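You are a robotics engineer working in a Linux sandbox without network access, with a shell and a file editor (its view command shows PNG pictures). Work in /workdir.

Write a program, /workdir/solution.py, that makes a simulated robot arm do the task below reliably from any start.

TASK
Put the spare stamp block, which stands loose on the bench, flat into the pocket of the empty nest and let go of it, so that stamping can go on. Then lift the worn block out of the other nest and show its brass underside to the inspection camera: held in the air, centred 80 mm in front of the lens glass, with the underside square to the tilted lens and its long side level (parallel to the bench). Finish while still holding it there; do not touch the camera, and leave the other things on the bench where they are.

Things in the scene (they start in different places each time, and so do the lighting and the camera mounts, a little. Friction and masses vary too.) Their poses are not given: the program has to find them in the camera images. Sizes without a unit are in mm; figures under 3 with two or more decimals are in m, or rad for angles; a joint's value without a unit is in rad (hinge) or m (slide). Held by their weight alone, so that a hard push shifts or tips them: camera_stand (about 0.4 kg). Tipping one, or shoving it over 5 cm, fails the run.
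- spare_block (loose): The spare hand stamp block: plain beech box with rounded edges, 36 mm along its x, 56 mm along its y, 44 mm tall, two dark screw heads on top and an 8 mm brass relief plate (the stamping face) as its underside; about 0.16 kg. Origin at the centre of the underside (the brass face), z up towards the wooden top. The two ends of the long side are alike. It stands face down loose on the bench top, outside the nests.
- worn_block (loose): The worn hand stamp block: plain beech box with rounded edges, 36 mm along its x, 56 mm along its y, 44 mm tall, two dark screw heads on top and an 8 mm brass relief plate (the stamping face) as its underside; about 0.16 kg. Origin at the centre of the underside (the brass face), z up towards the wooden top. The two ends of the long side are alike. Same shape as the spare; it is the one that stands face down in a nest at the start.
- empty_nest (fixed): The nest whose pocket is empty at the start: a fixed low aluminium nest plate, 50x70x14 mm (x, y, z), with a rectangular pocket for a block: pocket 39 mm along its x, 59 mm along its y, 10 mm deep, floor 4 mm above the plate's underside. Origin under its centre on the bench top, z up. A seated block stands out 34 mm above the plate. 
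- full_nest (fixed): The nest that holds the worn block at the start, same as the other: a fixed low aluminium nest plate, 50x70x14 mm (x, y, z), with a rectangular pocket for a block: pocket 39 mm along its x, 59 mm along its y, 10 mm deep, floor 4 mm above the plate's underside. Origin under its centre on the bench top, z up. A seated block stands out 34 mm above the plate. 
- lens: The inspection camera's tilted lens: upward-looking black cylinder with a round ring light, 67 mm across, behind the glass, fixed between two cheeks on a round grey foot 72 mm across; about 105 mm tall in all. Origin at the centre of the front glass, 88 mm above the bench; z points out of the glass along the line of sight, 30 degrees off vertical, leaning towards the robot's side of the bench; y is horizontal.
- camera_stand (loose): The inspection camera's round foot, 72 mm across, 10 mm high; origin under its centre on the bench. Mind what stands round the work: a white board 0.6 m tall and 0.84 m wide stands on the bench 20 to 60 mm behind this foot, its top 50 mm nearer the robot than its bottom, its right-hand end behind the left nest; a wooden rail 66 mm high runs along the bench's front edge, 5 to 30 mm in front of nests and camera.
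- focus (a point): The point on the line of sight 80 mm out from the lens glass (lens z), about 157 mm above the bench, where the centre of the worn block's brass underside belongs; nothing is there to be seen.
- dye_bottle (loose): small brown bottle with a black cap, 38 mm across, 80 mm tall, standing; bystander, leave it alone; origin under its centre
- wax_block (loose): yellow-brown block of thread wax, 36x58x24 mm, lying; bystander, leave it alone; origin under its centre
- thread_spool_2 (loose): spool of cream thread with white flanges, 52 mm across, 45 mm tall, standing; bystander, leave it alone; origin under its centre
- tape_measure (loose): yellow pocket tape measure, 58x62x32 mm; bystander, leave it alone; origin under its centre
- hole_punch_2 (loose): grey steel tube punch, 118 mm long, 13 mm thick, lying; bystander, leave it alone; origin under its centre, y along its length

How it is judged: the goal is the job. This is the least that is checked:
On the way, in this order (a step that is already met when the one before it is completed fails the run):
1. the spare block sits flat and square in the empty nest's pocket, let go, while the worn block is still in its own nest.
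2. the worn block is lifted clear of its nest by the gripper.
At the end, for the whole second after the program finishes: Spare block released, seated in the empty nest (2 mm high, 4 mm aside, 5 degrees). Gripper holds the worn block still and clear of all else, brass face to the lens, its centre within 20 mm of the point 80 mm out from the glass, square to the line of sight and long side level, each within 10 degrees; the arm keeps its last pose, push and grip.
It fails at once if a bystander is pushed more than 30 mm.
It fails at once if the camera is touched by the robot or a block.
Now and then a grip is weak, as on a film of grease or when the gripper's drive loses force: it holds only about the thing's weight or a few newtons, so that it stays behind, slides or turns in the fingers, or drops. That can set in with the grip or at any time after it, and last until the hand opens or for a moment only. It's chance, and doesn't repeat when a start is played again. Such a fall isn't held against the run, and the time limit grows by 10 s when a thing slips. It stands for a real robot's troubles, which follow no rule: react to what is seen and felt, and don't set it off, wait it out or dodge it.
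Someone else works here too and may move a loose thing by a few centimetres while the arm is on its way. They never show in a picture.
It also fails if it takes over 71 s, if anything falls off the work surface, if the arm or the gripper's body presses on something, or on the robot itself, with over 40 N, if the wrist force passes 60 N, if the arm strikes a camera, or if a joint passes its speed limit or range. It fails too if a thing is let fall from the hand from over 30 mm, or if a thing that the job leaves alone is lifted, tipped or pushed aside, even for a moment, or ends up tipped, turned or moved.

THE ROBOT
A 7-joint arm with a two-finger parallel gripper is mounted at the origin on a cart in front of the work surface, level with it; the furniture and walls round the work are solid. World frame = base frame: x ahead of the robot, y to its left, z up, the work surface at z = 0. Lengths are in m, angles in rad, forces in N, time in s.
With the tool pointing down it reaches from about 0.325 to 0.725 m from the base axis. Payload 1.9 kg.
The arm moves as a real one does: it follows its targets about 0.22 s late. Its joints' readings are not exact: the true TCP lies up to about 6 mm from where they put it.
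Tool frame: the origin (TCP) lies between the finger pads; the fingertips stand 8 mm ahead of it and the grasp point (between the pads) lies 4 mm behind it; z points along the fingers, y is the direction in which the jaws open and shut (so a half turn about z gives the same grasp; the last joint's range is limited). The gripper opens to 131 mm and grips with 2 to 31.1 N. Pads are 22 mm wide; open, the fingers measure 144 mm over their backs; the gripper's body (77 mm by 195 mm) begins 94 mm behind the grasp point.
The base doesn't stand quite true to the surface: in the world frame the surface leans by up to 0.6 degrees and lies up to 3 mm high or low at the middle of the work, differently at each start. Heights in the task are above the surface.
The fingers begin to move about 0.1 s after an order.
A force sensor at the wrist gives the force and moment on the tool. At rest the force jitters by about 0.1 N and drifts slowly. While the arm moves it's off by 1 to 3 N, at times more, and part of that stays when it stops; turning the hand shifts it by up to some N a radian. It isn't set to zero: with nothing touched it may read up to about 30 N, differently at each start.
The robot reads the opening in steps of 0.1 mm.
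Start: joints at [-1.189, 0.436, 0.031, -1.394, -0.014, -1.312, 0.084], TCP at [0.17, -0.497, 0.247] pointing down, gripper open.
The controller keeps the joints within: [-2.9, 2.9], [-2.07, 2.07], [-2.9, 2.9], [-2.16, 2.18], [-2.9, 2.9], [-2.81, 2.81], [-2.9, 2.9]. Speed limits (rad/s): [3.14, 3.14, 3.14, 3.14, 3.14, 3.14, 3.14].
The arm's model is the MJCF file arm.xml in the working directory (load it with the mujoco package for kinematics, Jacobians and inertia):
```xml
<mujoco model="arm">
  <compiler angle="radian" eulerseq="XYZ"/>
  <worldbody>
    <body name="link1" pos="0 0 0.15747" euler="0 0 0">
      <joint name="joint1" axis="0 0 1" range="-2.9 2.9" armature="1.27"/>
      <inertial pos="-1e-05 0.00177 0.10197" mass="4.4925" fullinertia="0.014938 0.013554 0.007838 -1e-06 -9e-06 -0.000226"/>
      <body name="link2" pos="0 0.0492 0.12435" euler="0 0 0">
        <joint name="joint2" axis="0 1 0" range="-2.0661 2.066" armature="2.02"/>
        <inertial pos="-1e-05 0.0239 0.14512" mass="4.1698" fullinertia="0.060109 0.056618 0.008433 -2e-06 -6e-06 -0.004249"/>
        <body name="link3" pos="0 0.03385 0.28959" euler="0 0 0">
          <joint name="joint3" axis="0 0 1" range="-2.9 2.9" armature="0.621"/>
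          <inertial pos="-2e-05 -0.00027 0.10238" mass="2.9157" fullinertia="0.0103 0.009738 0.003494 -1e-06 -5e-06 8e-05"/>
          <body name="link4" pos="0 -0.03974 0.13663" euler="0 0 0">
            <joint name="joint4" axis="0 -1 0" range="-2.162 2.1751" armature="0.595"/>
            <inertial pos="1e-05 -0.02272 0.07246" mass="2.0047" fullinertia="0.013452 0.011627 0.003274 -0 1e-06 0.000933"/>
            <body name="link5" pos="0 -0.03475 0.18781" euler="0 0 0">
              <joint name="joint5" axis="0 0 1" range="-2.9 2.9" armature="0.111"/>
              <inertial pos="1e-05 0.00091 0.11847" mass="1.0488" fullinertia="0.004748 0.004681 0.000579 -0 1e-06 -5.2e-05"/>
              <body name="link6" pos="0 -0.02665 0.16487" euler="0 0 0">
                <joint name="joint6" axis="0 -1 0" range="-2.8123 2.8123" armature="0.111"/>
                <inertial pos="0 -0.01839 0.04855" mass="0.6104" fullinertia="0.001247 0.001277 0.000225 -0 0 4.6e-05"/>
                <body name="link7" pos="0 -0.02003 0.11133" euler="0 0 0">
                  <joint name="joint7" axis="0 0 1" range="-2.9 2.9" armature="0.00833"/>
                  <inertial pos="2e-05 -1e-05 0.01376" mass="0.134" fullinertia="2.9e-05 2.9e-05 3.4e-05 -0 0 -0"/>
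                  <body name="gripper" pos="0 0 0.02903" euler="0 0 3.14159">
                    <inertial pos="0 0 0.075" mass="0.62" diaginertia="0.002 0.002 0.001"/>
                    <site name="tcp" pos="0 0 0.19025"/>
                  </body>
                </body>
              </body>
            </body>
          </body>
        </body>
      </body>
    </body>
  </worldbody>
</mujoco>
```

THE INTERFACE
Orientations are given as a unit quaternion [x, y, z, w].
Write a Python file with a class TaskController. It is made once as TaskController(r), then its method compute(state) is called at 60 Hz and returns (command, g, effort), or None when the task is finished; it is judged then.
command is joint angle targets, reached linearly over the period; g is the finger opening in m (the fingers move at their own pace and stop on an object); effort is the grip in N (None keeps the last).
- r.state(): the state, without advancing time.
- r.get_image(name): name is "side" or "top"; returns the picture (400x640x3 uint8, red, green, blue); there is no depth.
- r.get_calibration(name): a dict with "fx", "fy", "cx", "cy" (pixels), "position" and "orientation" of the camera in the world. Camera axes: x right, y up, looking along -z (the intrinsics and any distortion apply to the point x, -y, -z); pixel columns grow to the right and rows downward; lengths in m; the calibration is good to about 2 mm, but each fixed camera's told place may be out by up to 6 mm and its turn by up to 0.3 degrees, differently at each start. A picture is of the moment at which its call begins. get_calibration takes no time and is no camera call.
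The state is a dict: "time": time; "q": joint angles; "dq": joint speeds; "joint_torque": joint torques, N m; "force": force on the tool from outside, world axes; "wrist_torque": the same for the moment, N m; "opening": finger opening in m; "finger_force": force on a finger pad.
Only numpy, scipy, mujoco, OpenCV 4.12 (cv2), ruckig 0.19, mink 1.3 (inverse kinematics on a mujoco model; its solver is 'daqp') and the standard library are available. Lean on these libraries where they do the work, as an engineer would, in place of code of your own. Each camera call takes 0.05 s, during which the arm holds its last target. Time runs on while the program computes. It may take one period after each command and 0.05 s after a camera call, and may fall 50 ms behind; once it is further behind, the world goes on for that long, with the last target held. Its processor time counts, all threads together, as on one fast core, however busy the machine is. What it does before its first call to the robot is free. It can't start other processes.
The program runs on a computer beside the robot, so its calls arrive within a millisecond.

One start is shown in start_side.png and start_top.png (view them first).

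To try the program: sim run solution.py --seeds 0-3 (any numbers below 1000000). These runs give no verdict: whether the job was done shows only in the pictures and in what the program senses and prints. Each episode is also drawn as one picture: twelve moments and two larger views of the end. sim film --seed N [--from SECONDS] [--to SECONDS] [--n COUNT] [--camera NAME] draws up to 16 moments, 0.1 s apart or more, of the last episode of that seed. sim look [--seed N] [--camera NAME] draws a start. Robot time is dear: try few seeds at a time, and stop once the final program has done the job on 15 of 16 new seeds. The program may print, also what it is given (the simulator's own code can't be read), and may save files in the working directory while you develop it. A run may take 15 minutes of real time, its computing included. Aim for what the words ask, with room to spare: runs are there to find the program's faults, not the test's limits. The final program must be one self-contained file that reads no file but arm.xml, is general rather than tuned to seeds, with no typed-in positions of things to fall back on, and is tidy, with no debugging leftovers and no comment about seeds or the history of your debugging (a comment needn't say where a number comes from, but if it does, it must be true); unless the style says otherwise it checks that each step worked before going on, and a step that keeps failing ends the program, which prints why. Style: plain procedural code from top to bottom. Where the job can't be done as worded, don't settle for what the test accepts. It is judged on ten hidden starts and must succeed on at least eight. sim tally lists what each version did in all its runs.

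```bash
cd /workdir; ls -la; cat arm.xml | head -5; sim --help; nproc
```

View /workdir/start_side.png

View /workdir/start_top.png

```text
total 720
drwxr-xr-x  3 agent agent   4096 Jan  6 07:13 .
drwxr-xr-x 23 root  root    4096 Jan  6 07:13 ..
-rw-r--r--  1 agent agent   2415 Jan  1  1970 arm.xml
drwxr-xr-x  2 agent agent   4096 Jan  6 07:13 pics
-rw-r--r--  1 agent agent 310630 Jan  1  1970 start_side.png
-rw-r--r--  1 agent agent 409433 Jan  1  1970 start_top.png
<mujoco model="arm">
  <compiler angle="radian" eulerseq="XYZ"/>
  <worldbody>
    <body name="link1" pos="0 0 0.15747" euler="0 0 0">
      <joint name="joint1" axis="0 0 1" range="-2.9 2.9" armature="1.27"/>
usage: sim [-h] {run,look,film,tally} ...

positional arguments:
  {run,look,film,tally}

options:
  -h, --help            show this help message and exit
4
```

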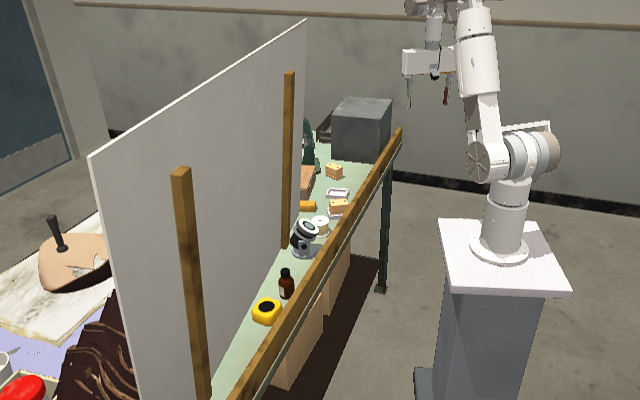

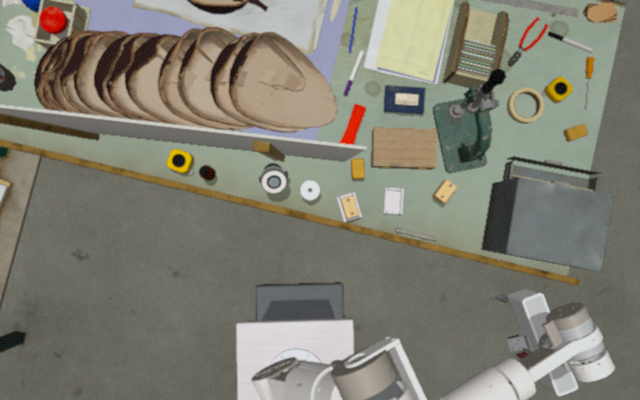

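```bash
cd /workdir; for c in run look film tally; do sim $c --help; done; ls pics; cat > grab.py <<'E'
import numpy as np, cv2, pickle, os, time
class TaskController:
    def __init__(s, r):
        s.r=r
        d={}
        for n in ("top","side"):
            d[n]=[r.get_image(n) for _ in range(4)]
            d[n+"_cal"]=r.get_calibration(n)
            print(d[n+"_cal"])
        print(r.state())
        os.makedirs("data",exist_ok=True)
        k=len(os.listdir("data"))
        pickle.dump(d,open(f"data/{time.time_ns()}.pkl","wb"))
    def compute(s,st): return None
E
sim run grab.py --seeds 0; ls data pics
```

```text
usage: sim run [-h] [--seeds SEEDS] [--film] program

positional arguments:
  program

options:
  -h, --help     show this help message and exit
  --seeds SEEDS
  --film
usage: sim look [-h] [--seed SEED] [--camera CAMERA]

options:
  -h, --help       show this help message and exit
  --seed SEED
  --camera CAMERA
usage: sim film [-h] [--seed SEED] [--from START] [--to STOP] [--n N]
                [--camera CAMERA]

options:
  -h, --help       show this help message and exit
  --seed SEED
  --from START
  --to STOP
  --n N
  --camera CAMERA
usage: sim tally [-h] [program]

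positional arguments:
  program

options:
  -h, --help  show this help message and exit
seed 0: ran (1.7 s)
  peaks (forces smoothed over 0.04 s; joint_speed as a share of its limit): {'wrist_N': 0.05, 'joint_speed': 0.0}
  printed:
    {'fx': 518.3798598472964, 'fy': 518.3798598472964, 'cx': 322.1801254125919, 'cy': 198.31429416852603, 'position': array([ 0.43034377, -0.05301209,  1.43111486]), 'orientation': array([ 0.01934921, -0.01640576, -0.7059643 ,  0.70779295])}
    {'fx': 466.89846121410534, 'fy': 466.89846121410534, 'cx': 330.4699254577544, 'cy': 196.16871991770697, 'position': array([0.35781956, 1.10711477, 0.76698098]), 'orientation': array([-0.02930738,  0.50935309,  0.85924102, -0.0374884 ])}
    {'time': 0.4, 'q': array([-1.18927463,  0.43569688,  0.0327438 , -1.39991464, -0.01184347,
           -1.31247482,  0.08370189]), 'dq': array([ 6.58967168e-04,  1.79523668e-04, -8.22268425e-04, -5.89443138e-05,
            3.91662624e-06, -5.60683868e-04, -6.80741238e-04]), 'joint_torque': array([-7.57773861e-02, -2.56871018e+01, -1.63781904e+00,  8.77979106e+00,
           -6.53371561e-01,  3.29650299e-02, -2.45243060e-03]), 'force': array([  5.14777301,  10.15577642, -16.92318541]), 'wrist_torque': array([ 0.33840558, -0.00830003,  0.09972677]), 'finger_force': 0.0, 'opening': 0.131274}
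1 run
data:
1799219655116625118.pkl

pics:
```

```bash
cd /workdir; sim run grab.py --seeds 1-11 | grep -E "seed|position"; ls pics; cat > v.py <<'E'
import pickle,glob,cv2,numpy as np
D=[pickle.load(open(f,'rb')) for f in sorted(glob.glob('data/*.pkl'))]
for n in('top','side'):
    ims=[d[n][0] for d in D[:12]]
    cv2.imwrite(f'm_{n}.png',np.vstack([np.hstack(ims[i:i+3]) for i in range(0,12,3)])[...,::-1])
    print(np.std(np.array(D[0][n],float),0).mean())
E
python v.py
```

View /workdir/m_top.png

View /workdir/m_side.png

```text
seed 1: ran (1.7 s)
    {'fx': 518.3798598472964, 'fy': 518.3798598472964, 'cx': 322.1801254125919, 'cy': 198.31429416852603, 'position': array([ 0.4416632 , -0.05495745,  1.42415397]), 'orientation': array([-0.00389074,  0.0087896 ,  0.71382996, -0.7002531 ])}
    {'fx': 466.89846121410534, 'fy': 466.89846121410534, 'cx': 330.4699254577544, 'cy': 196.16871991770697, 'position': array([0.38174074, 1.11678558, 0.7810749 ]), 'orientation': array([-0.01921983,  0.50469489,  0.86240402, -0.0342487 ])}
seed 2: ran (1.7 s)
    {'fx': 518.3798598472964, 'fy': 518.3798598472964, 'cx': 322.1801254125919, 'cy': 198.31429416852603, 'position': array([ 0.41358853, -0.07333884,  1.45197973]), 'orientation': array([-0.02144644,  0.01398277,  0.71729798, -0.69629601])}
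    {'fx': 466.89846121410534, 'fy': 466.89846121410534, 'cx': 330.4699254577544, 'cy': 196.16871991770697, 'position': array([0.37897784, 1.10589566, 0.78338854]), 'orientation': array([-0.03364106,  0.50145071,  0.86387793, -0.03362131])}
seed 3: ran (1.7 s)
    {'fx': 518.3798598472964, 'fy': 518.3798598472964, 'cx': 322.1801254125919, 'cy': 198.31429416852603, 'position': array([ 0.41703769, -0.06785169,  1.4446685 ]), 'orientation': array([-0.01753355,  0.0135546 ,  0.71137639, -0.70246173])}
    {'fx': 466.89846121410534, 'fy': 466.89846121410534, 'cx': 330.4699254577544, 'cy': 196.16871991770697, 'position': array([0.34963686, 1.10662501, 0.7724377 ]), 'orientation': array([-0.02589419,  0.50221302,  0.86240385, -0.05806179])}
seed 4: ran (1.7 s)
    {'fx': 518.3798598472964, 'fy': 518.3798598472964, 'cx': 322.1801254125919, 'cy': 198.31429416852603, 'position': array([ 0.44041353, -0.05502235,  1.42373567]), 'orientation': array([-0.01332327,  0.02003297,  0.71836569, -0.69524953])}
    {'fx': 466.89846121410534, 'fy': 466.89846121410534, 'cx': 330.4699254577544, 'cy': 196.16871991770697, 'position': array([0.36888994, 1.11900939, 0.78313031]), 'orientation': array([-0.01868195,  0.5107248 ,  0.85736322, -0.06115122])}
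seed 5: ran (1.7 s)
    {'fx': 518.3798598472964, 'fy': 518.3798598472964, 'cx': 322.1801254125919, 'cy': 198.31429416852603, 'position': array([ 0.40675191, -0.06980632,  1.44961842]), 'orientation': array([-0.02267233,  0.01890552,  0.71385195, -0.69967417])}
    {'fx': 466.89846121410534, 'fy': 466.89846121410534, 'cx': 330.4699254577544, 'cy': 196.16871991770697, 'position': array([0.3863688, 1.099536 , 0.776005 ]), 'orientation': array([-0.02605662,  0.49873639,  0.86598191, -0.02565914])}
seed 6: ran (1.7 s)
    {'fx': 518.3798598472964, 'fy': 518.3798598472964, 'cx': 322.1801254125919, 'cy': 198.31429416852603, 'position': array([ 0.42461747, -0.07859657,  1.45423787]), 'orientation': array([ 0.01583489, -0.01175357, -0.69851814,  0.71532057])}
    {'fx': 466.89846121410534, 'fy': 466.89846121410534, 'cx': 330.4699254577544, 'cy': 196.16871991770697, 'position': array([0.36613431, 1.10493971, 0.78729481]), 'orientation': array([-0.02323597,  0.49758271,  0.86586818, -0.04630147])}
seed 7: ran (1.7 s)
    {'fx': 518.3798598472964, 'fy': 518.3798598472964, 'cx': 322.1801254125919, 'cy': 198.31429416852603, 'position': array([ 0.42453235, -0.05835272,  1.42180208]), 'orientation': array([-0.00639173,  0.01981841,  0.71243631, -0.70142775])}
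    {'fx': 466.89846121410534, 'fy': 466.89846121410534, 'cx': 330.4699254577544, 'cy': 196.16871991770697, 'position': array([0.35593746, 1.086199  , 0.76216836]), 'orientation': array([-0.02384192,  0.50847367,  0.85906186, -0.05384055])}
seed 8: ran (1.7 s)
    {'fx': 518.3798598472964, 'fy': 518.3798598472964, 'cx': 322.1801254125919, 'cy': 198.31429416852603, 'position': array([ 0.4103726 , -0.04969284,  1.44235136]), 'orientation': array([-0.01600045,  0.0262119 ,  0.71679275, -0.6966097 ])}
    {'fx': 466.89846121410534, 'fy': 466.89846121410534, 'cx': 330.4699254577544, 'cy': 196.16871991770697, 'position': array([0.38888165, 1.12011065, 0.7738629 ]), 'orientation': array([-0.02689061,  0.50552797,  0.86165666, -0.03558321])}
seed 9: ran (1.7 s)
    {'fx': 518.3798598472964, 'fy': 518.3798598472964, 'cx': 322.1801254125919, 'cy': 198.31429416852603, 'position': array([ 0.41381514, -0.05696598,  1.44748334]), 'orientation': array([ 0.02312894, -0.01621093, -0.70330222,  0.71032967])}
    {'fx': 466.89846121410534, 'fy': 466.89846121410534, 'cx': 330.4699254577544, 'cy': 196.16871991770697, 'position': array([0.38158633, 1.09435333, 0.76051804]), 'orientation': array([-0.01887658,  0.50187369,  0.86273247, -0.05881466])}
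seed 10: ran (1.7 s)
    {'fx': 518.3798598472964, 'fy': 518.3798598472964, 'cx': 322.1801254125919, 'cy': 198.31429416852603, 'position': array([ 0.42898638, -0.06658828,  1.45618995]), 'orientation': array([-0.00985955,  0.01668098,  0.71722777, -0.69656935])}
    {'fx': 466.89846121410534, 'fy': 466.89846121410534, 'cx': 330.4699254577544, 'cy': 196.16871991770697, 'position': array([0.37746932, 1.12872842, 0.76441747]), 'orientation': array([-0.01190826,  0.51093848,  0.8578834 , -0.0532553 ])}
seed 11: ran (1.7 s)
    {'fx': 518.3798598472964, 'fy': 518.3798598472964, 'cx': 322.1801254125919, 'cy': 198.31429416852603, 'position': array([ 0.40187328, -0.05416636,  1.41876653]), 'orientation': array([ 0.02478958, -0.02674682, -0.70303402,  0.71022057])}
    {'fx': 466.89846121410534, 'fy': 466.89846121410534, 'cx': 330.4699254577544, 'cy': 196.16871991770697, 'position': array([0.36000011, 1.11116312, 0.75576904]), 'orientation': array([-0.02584818,  0.51198101,  0.85694267, -0.05344705])}
1.5526808577313704
0.3307779303505669
```

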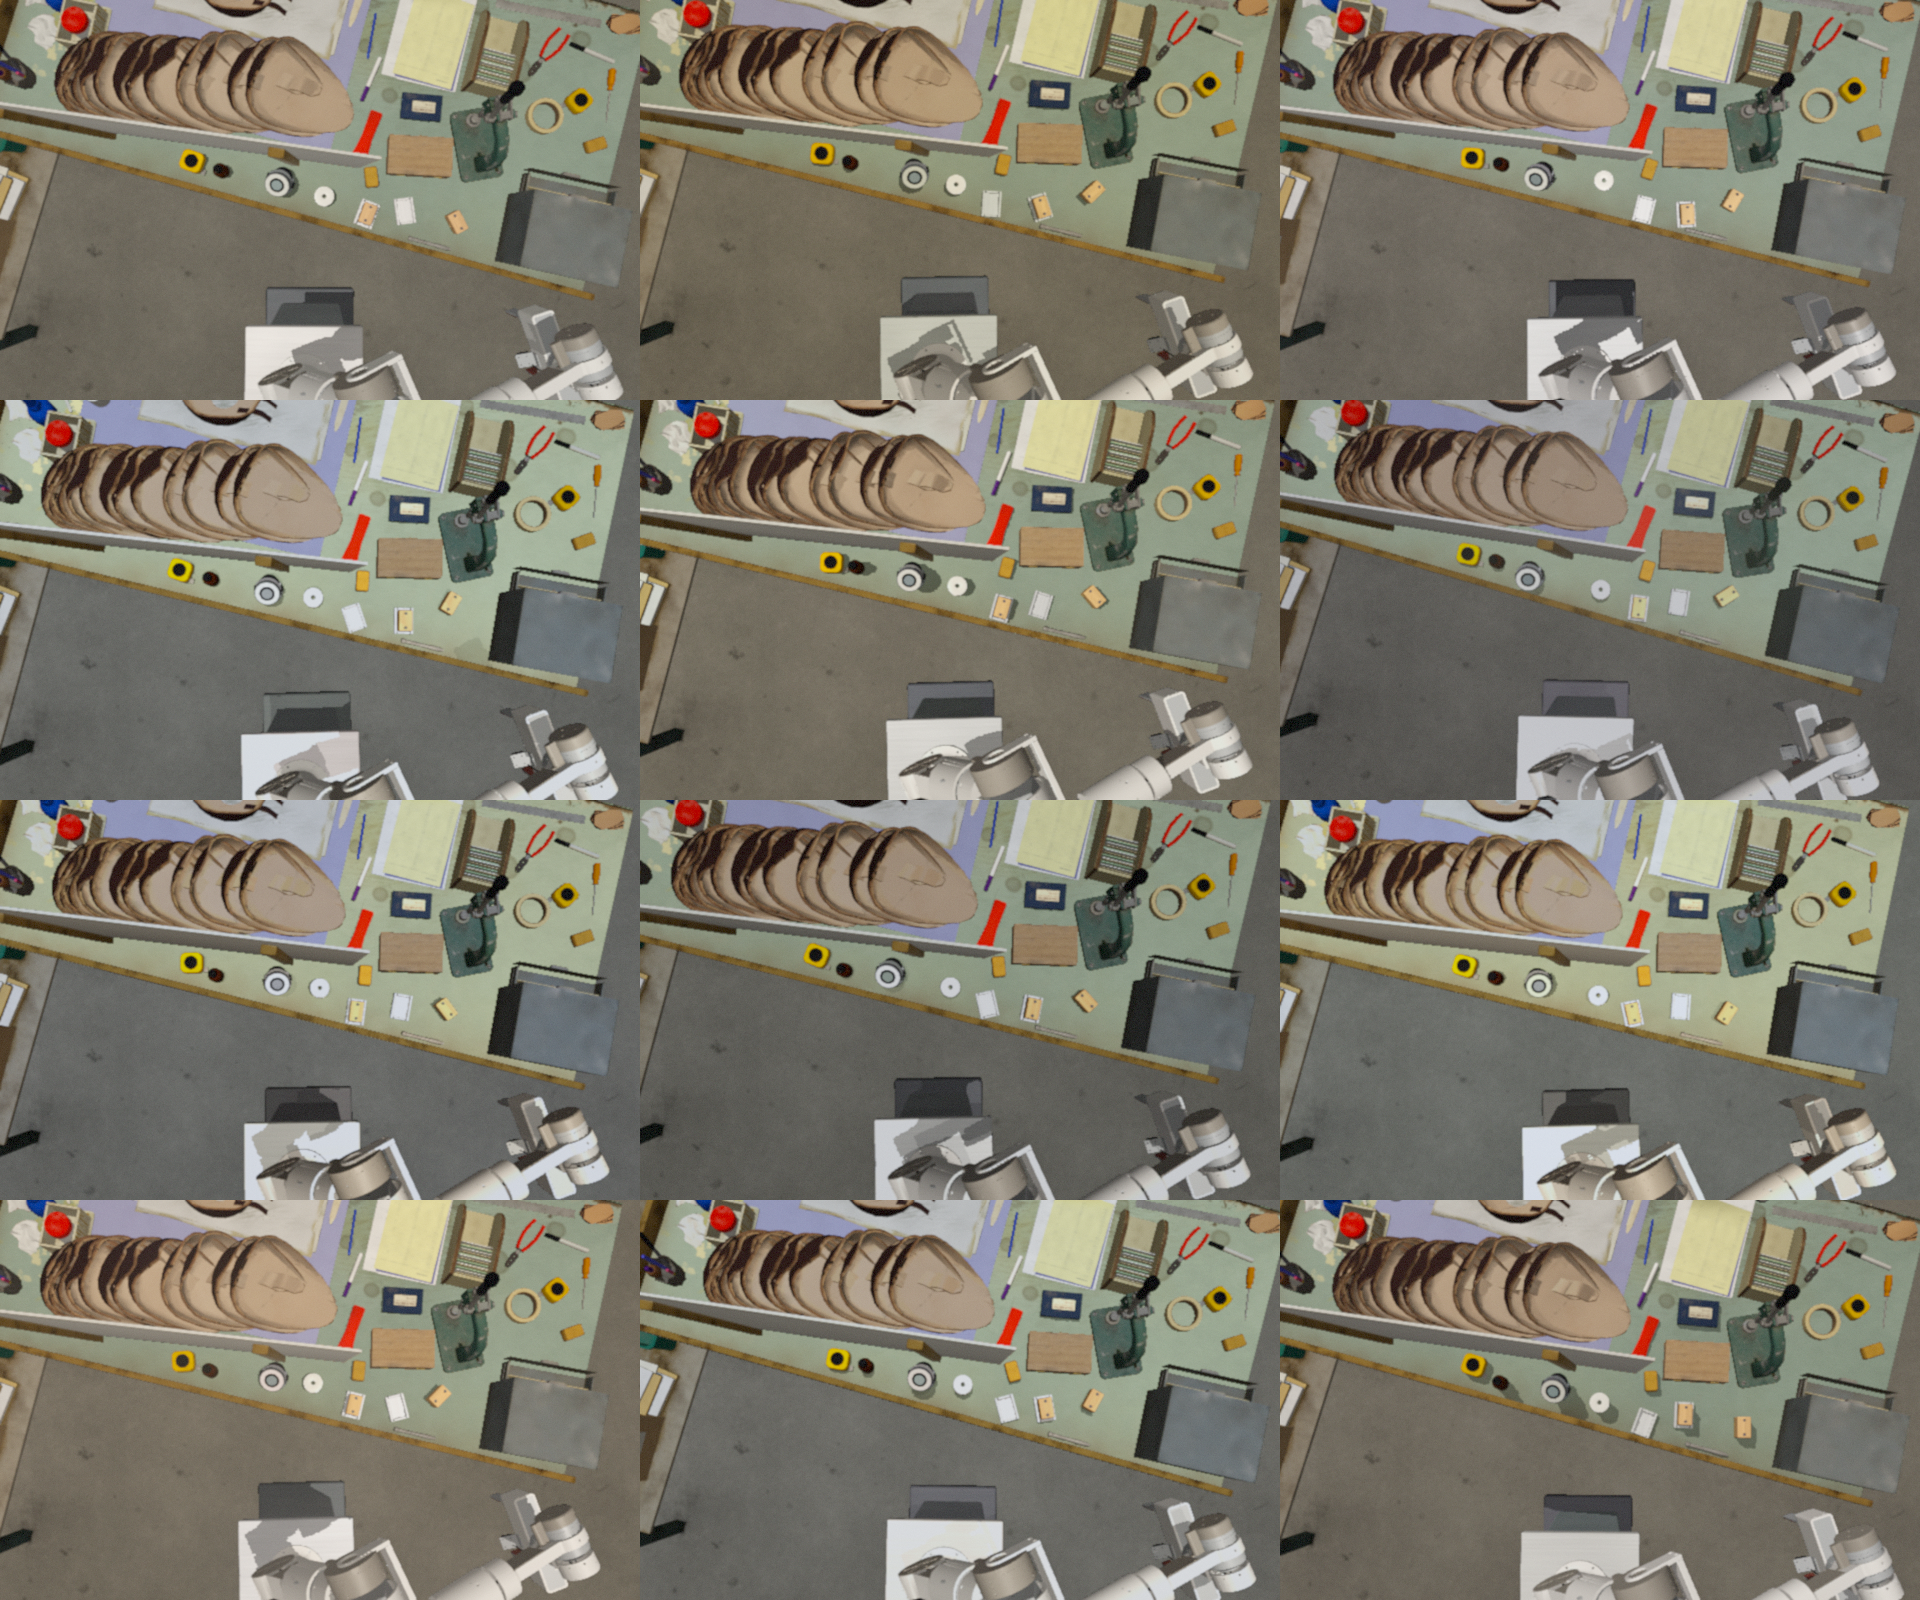

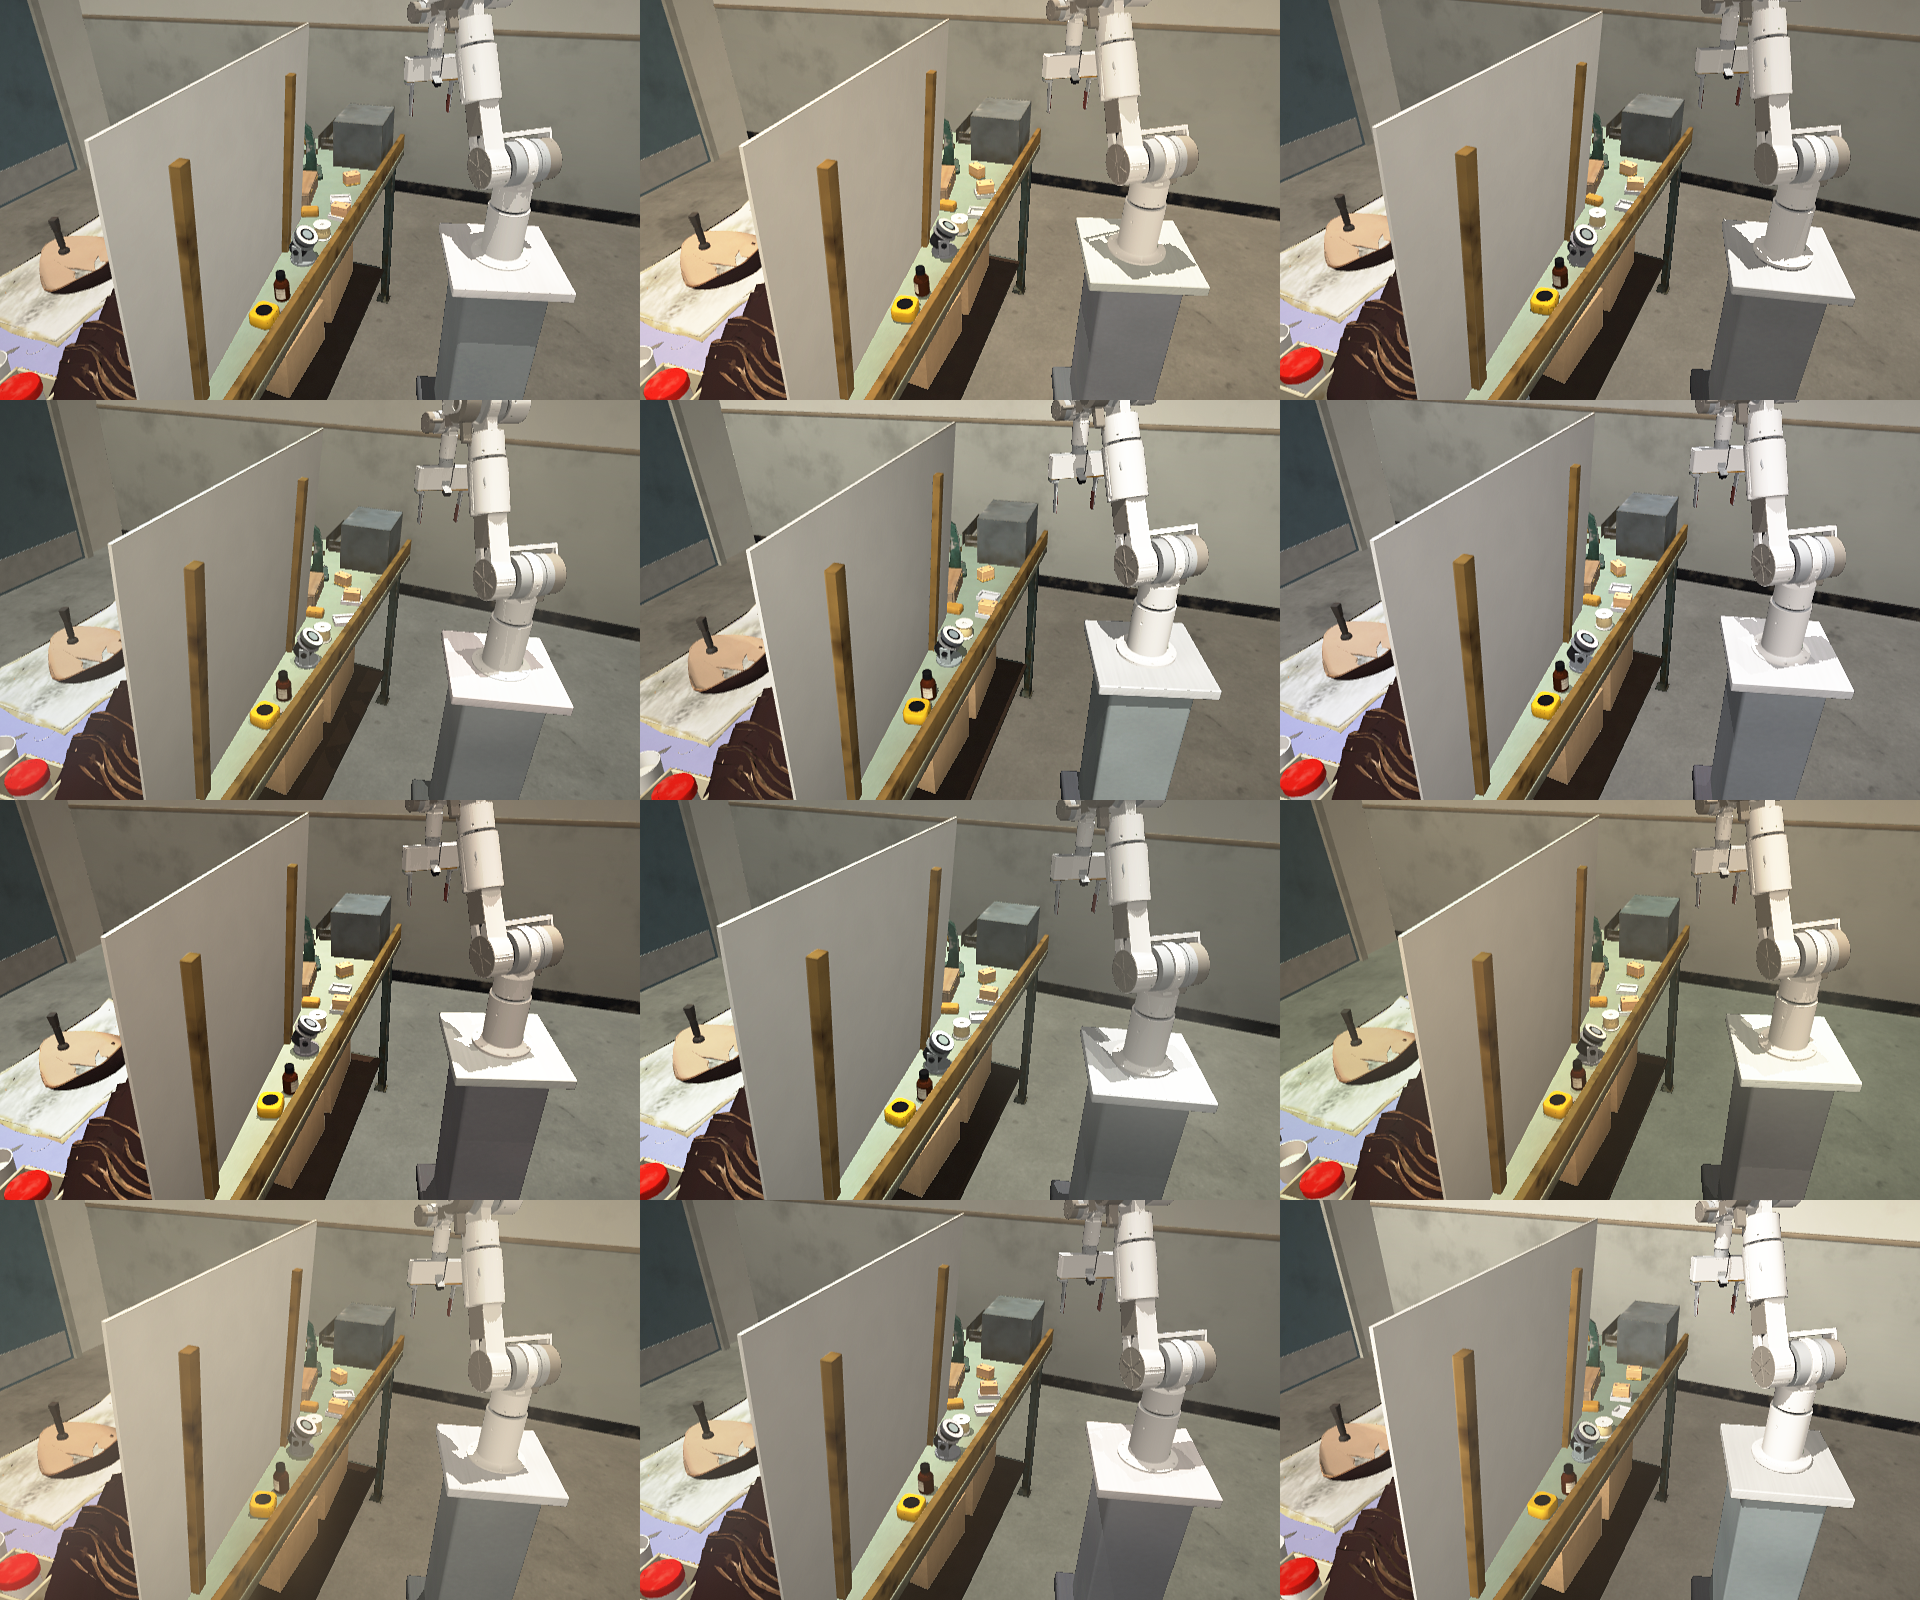

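```bash
cd /workdir; cat > c.py <<'E'
import pickle,glob,cv2,numpy as np
from scipy.spatial.transform import Rotation as Rot
D=[pickle.load(open(f,'rb')) for f in sorted(glob.glob('data/*.pkl'))]
def proj(c,P):
    R=Rot.from_quat(c['orientation']).as_matrix()
    p=(np.asarray(P)-c['position'])@R
    return np.stack([c['cx']+c['fx']*p[...,0]/-p[...,2],c['cy']+c['fy']*p[...,1]/p[...,2]],-1)
def rect(im,c,z,x0=.25,x1=.68,y0=-.55,y1=.25,res=.0008):
    X,Y=np.meshgrid(np.arange(x1,x0,-res),np.arange(y1,y0,-res),indexing='ij')
    uv=proj(c,np.stack([X,Y,X*0+z],-1)).astype(np.float32)
    return cv2.remap(im,uv[...,0],uv[...,1],cv2.INTER_CUBIC)
E
cat > v.py <<'E'
from c import *
ims=[]
for d in D[:6]:
    im=rect(np.mean(d['top'],0).astype(np.uint8),d['top_cal'],0.02)
    for x in(.3,.4,.5,.6):
        r=int((.68-x)/.0008); cv2.line(im,(0,r),(15,r),(255,0,0)); cv2.putText(im,str(x),(15,r),0,.4,(255,0,0))
    for y in np.arange(-.5,.25,.1):
        r=int((.25-y)/.0008); cv2.line(im,(r,0),(r,15),(255,0,0)); cv2.putText(im,'%.1f'%y,(r,25),0,.4,(255,0,0))
    ims.append(im)
cv2.imwrite('a.png',np.vstack([np.hstack(ims[i:i+2]) for i in range(0,6,2)])[...,::-1])
ims=[cv2.resize(d['side'][0][150:290,270:390],None,fx=5,fy=5,interpolation=cv2.INTER_NEAREST) for d in D[:6]]
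cv2.imwrite('b.png',np.vstack([np.hstack(ims[i:i+3]) for i in range(0,6,3)])[...,::-1])
E
python v.py
```

View /workdir/a.png

View /workdir/b.png

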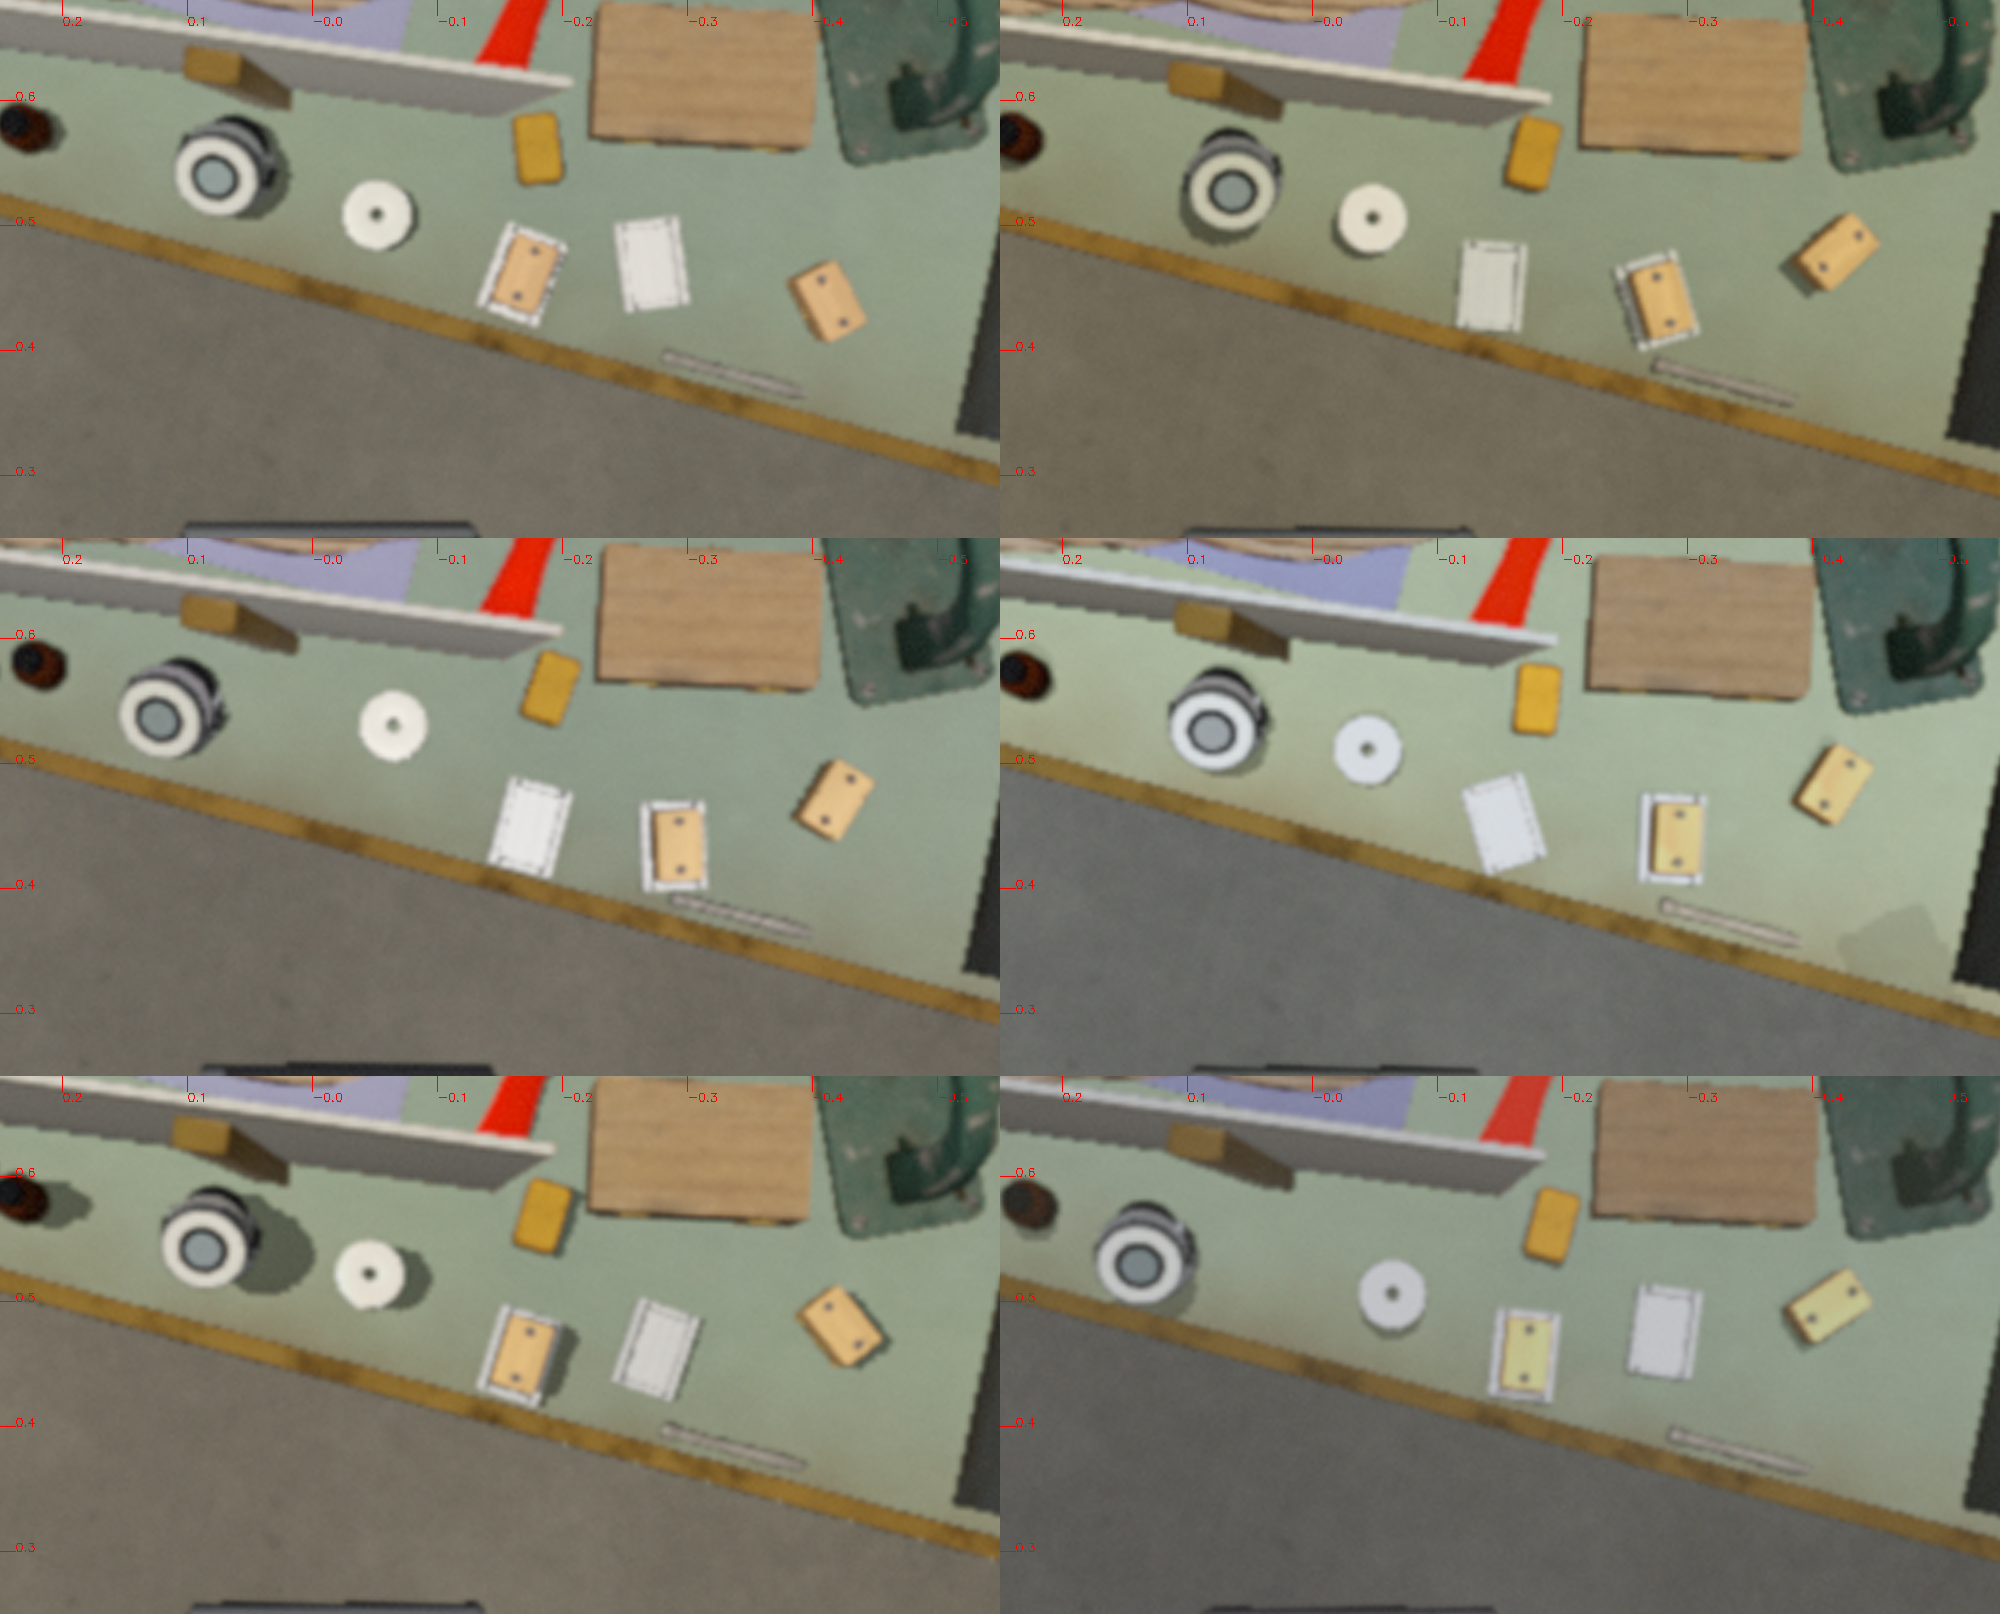

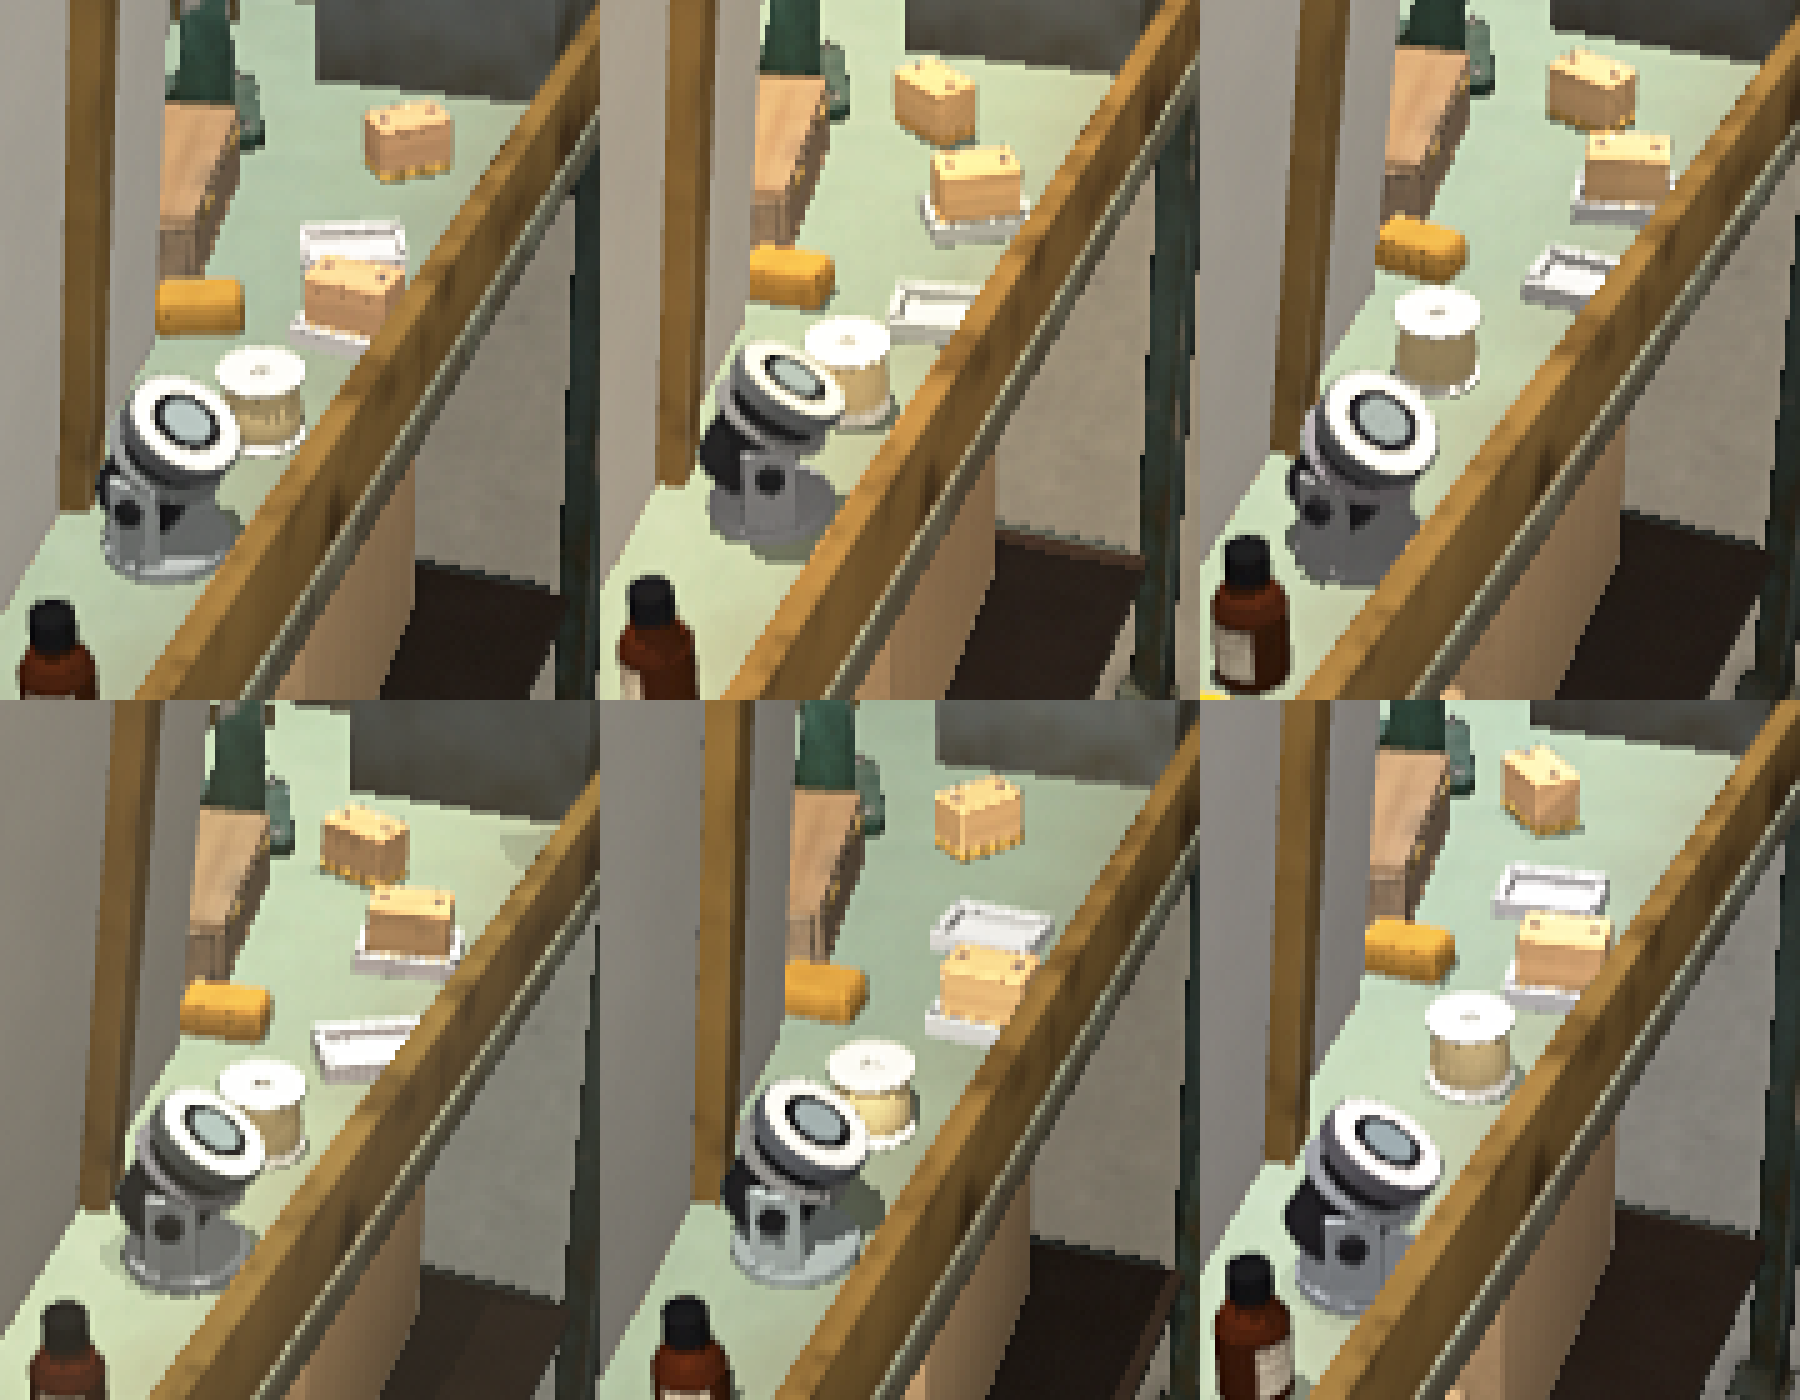

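```bash
cd /workdir; mkdir -p log; cat > exp1.py <<'E'
import numpy as np, cv2, pickle, mujoco, mink, time
from scipy.spatial.transform import Rotation as Rot
M=mujoco.MjModel.from_xml_path('arm.xml'); cfg=mink.Configuration(M)
task=mink.FrameTask('tcp','site',1.0,0.5); post=mink.PostureTask(M,[0,0,.01,0,0,0,0]); post.set_target(np.zeros(7))
def fk(q):
    cfg.update(q); T=cfg.get_transform_frame_to_world('tcp','site'); return T.translation().copy(),T.rotation().as_matrix()
def ik(q,p,R):
    cfg.update(q); task.set_target(mink.SE3.from_rotation_and_translation(mink.SO3.from_matrix(R),p))
    for _ in range(2): cfg.integrate_inplace(mink.solve_ik(cfg,[task,post],1.,'daqp',1e-8),1.)
    return cfg.q.copy()
def down(a): # a: direction of the long side
    x=np.array([np.cos(a),np.sin(a),0]);z=np.array([0,0,-1.]);return np.c_[x,np.cross(z,x),z]
class TaskController:
    def __init__(s,r):
        s.r=r; s.st=r.state(); s.q=s.st['q'].copy(); s.p,s.R=fk(s.q); print(s.p,s.R); s.g=.09; s.L=[];s.I=[]; s.gen=s.run(); s.tag=''
    def compute(s,st):
        s.st=st
        try: next(s.gen)
        except StopIteration:
            pickle.dump((s.L,s.I),open('log/exp1.pkl','wb')); return None
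        s.L.append(dict(st,qc=s.q.copy(),pc=s.p.copy(),p=fk(st['q'])[0],tag=s.tag))
        return s.q,s.g,31
    def move(s,p,R,T):
        p0,R0=s.p,s.R; w=Rot.from_matrix(R@R0.T).as_rotvec(); n=int(T*60)
        for i in range(1,n+1):
            u=i/n;u=u**3*(10-15*u+6*u*u)
            s.p=p0+(np.array(p)-p0)*u; s.R=Rot.from_rotvec(w*u).as_matrix()@R0; s.q=ik(s.q,s.p,s.R); yield
    def wait(s,T):
        for i in range(int(T*60)): yield
    def snap(s):
        s.I.append(dict(q=s.st['q'],g=s.st['opening'],**{n:s.r.get_image(n) for n in('top','side')},**{n+'_cal':s.r.get_calibration(n) for n in('top','side')}))
    def touch(s,d,v,lim):
        f0=s.st['force'].copy(); d=np.array(d,float)
        for i in range(600):
            s.p=s.p+d*v/60; s.q=ik(s.q,s.p,s.R); yield
            if -(s.st['force']-f0)@d>lim: break
    def run(s):
        s.snap()
        yield from s.move([.36,-.36,.25],down(0) if s.R[0,0]>0 else down(np.pi),1.5); R=s.R
        yield from s.wait(.8); s.snap()
        yield from s.move([.447,-.413,.13],Rot.from_euler('z',.5).as_matrix()@R,1.2)
        yield from s.wait(.8); s.snap()
        yield from s.move([.447,-.405,.026],s.R,1.2)
        yield from s.wait(.6); s.snap(); s.g=0
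        yield from s.wait(1.2); s.snap()
        yield from s.move([.447,-.405,.06],R,1.)
        yield from s.wait(.6); s.snap()
        yield from s.move([.447,-.405,.036],R,.6)
        yield from s.wait(.6)
        yield from s.touch([0,0,-1],.008,4)
        yield from s.wait(1)
        yield from s.move([.447,-.405,.08],R,.8)
        for d in([.01,0,0],[0,.01,0],[-.01,0,0],[0,-.01,0]):
            yield from s.move(s.p+d,R,1.); yield from s.wait(.4)
        yield from s.move([.40,-.3,.2],R,1.2)
        yield from s.wait(.6); s.snap()
        yield from s.move([.40,-.1,.22],Rot.from_euler('zy',[1.4,-.52]).as_matrix()@R,2)
        yield from s.move([.46,.06,.19],s.R,1.5)
        yield from s.wait(.6); s.snap()
E
sim run exp1.py --seeds 0; ls pics
cat > v.py <<'E'
import pickle,numpy as np,cv2
L,I=pickle.load(open('log/exp1.pkl','rb'))
cv2.imwrite('a.png',np.vstack([np.hstack([cv2.resize(i['top'][100:330,250:550],None,fx=1.6,fy=1.6,interpolation=cv2.INTER_CUBIC) for i in I[k:k+4]]) for k in (0,4)])[...,::-1])
cv2.imwrite('b.png',np.vstack([np.hstack([cv2.resize(i['side'][80:260,290:410],None,fx=4,fy=4,interpolation=cv2.INTER_CUBIC) for i in I[k:k+4]]) for k in (0,4)])[...,::-1])
E
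python v.py; python -c "import matplotlib; print(matplotlib.__version__)"
```

```text
seed 0: ran (27.12 s)
  peaks (forces smoothed over 0.04 s; joint_speed as a share of its limit): {'wrist_N': 8.89, 'joint_speed': 0.37}
  printed:
    [ 0.17022156 -0.49387852  0.24423958] [[ 3.24678630e-01 -9.45824349e-01 -2.97701089e-04]
     [-9.45802258e-01 -3.24673168e-01  6.73968448e-03]
     [-6.47121324e-03 -1.90666516e-03 -9.99977244e-01]]
seed 0 drawn, picture: /workdir/pics/film_13_0.png
1 run
film_13_0.png
Traceback (most recent call last):
  File "<string>", line 1, in <module>
    import matplotlib; print(matplotlib.__version__)
    ^^^^^^^^^^^^^^^^^
ModuleNotFoundError: No module named 'matplotlib'
```

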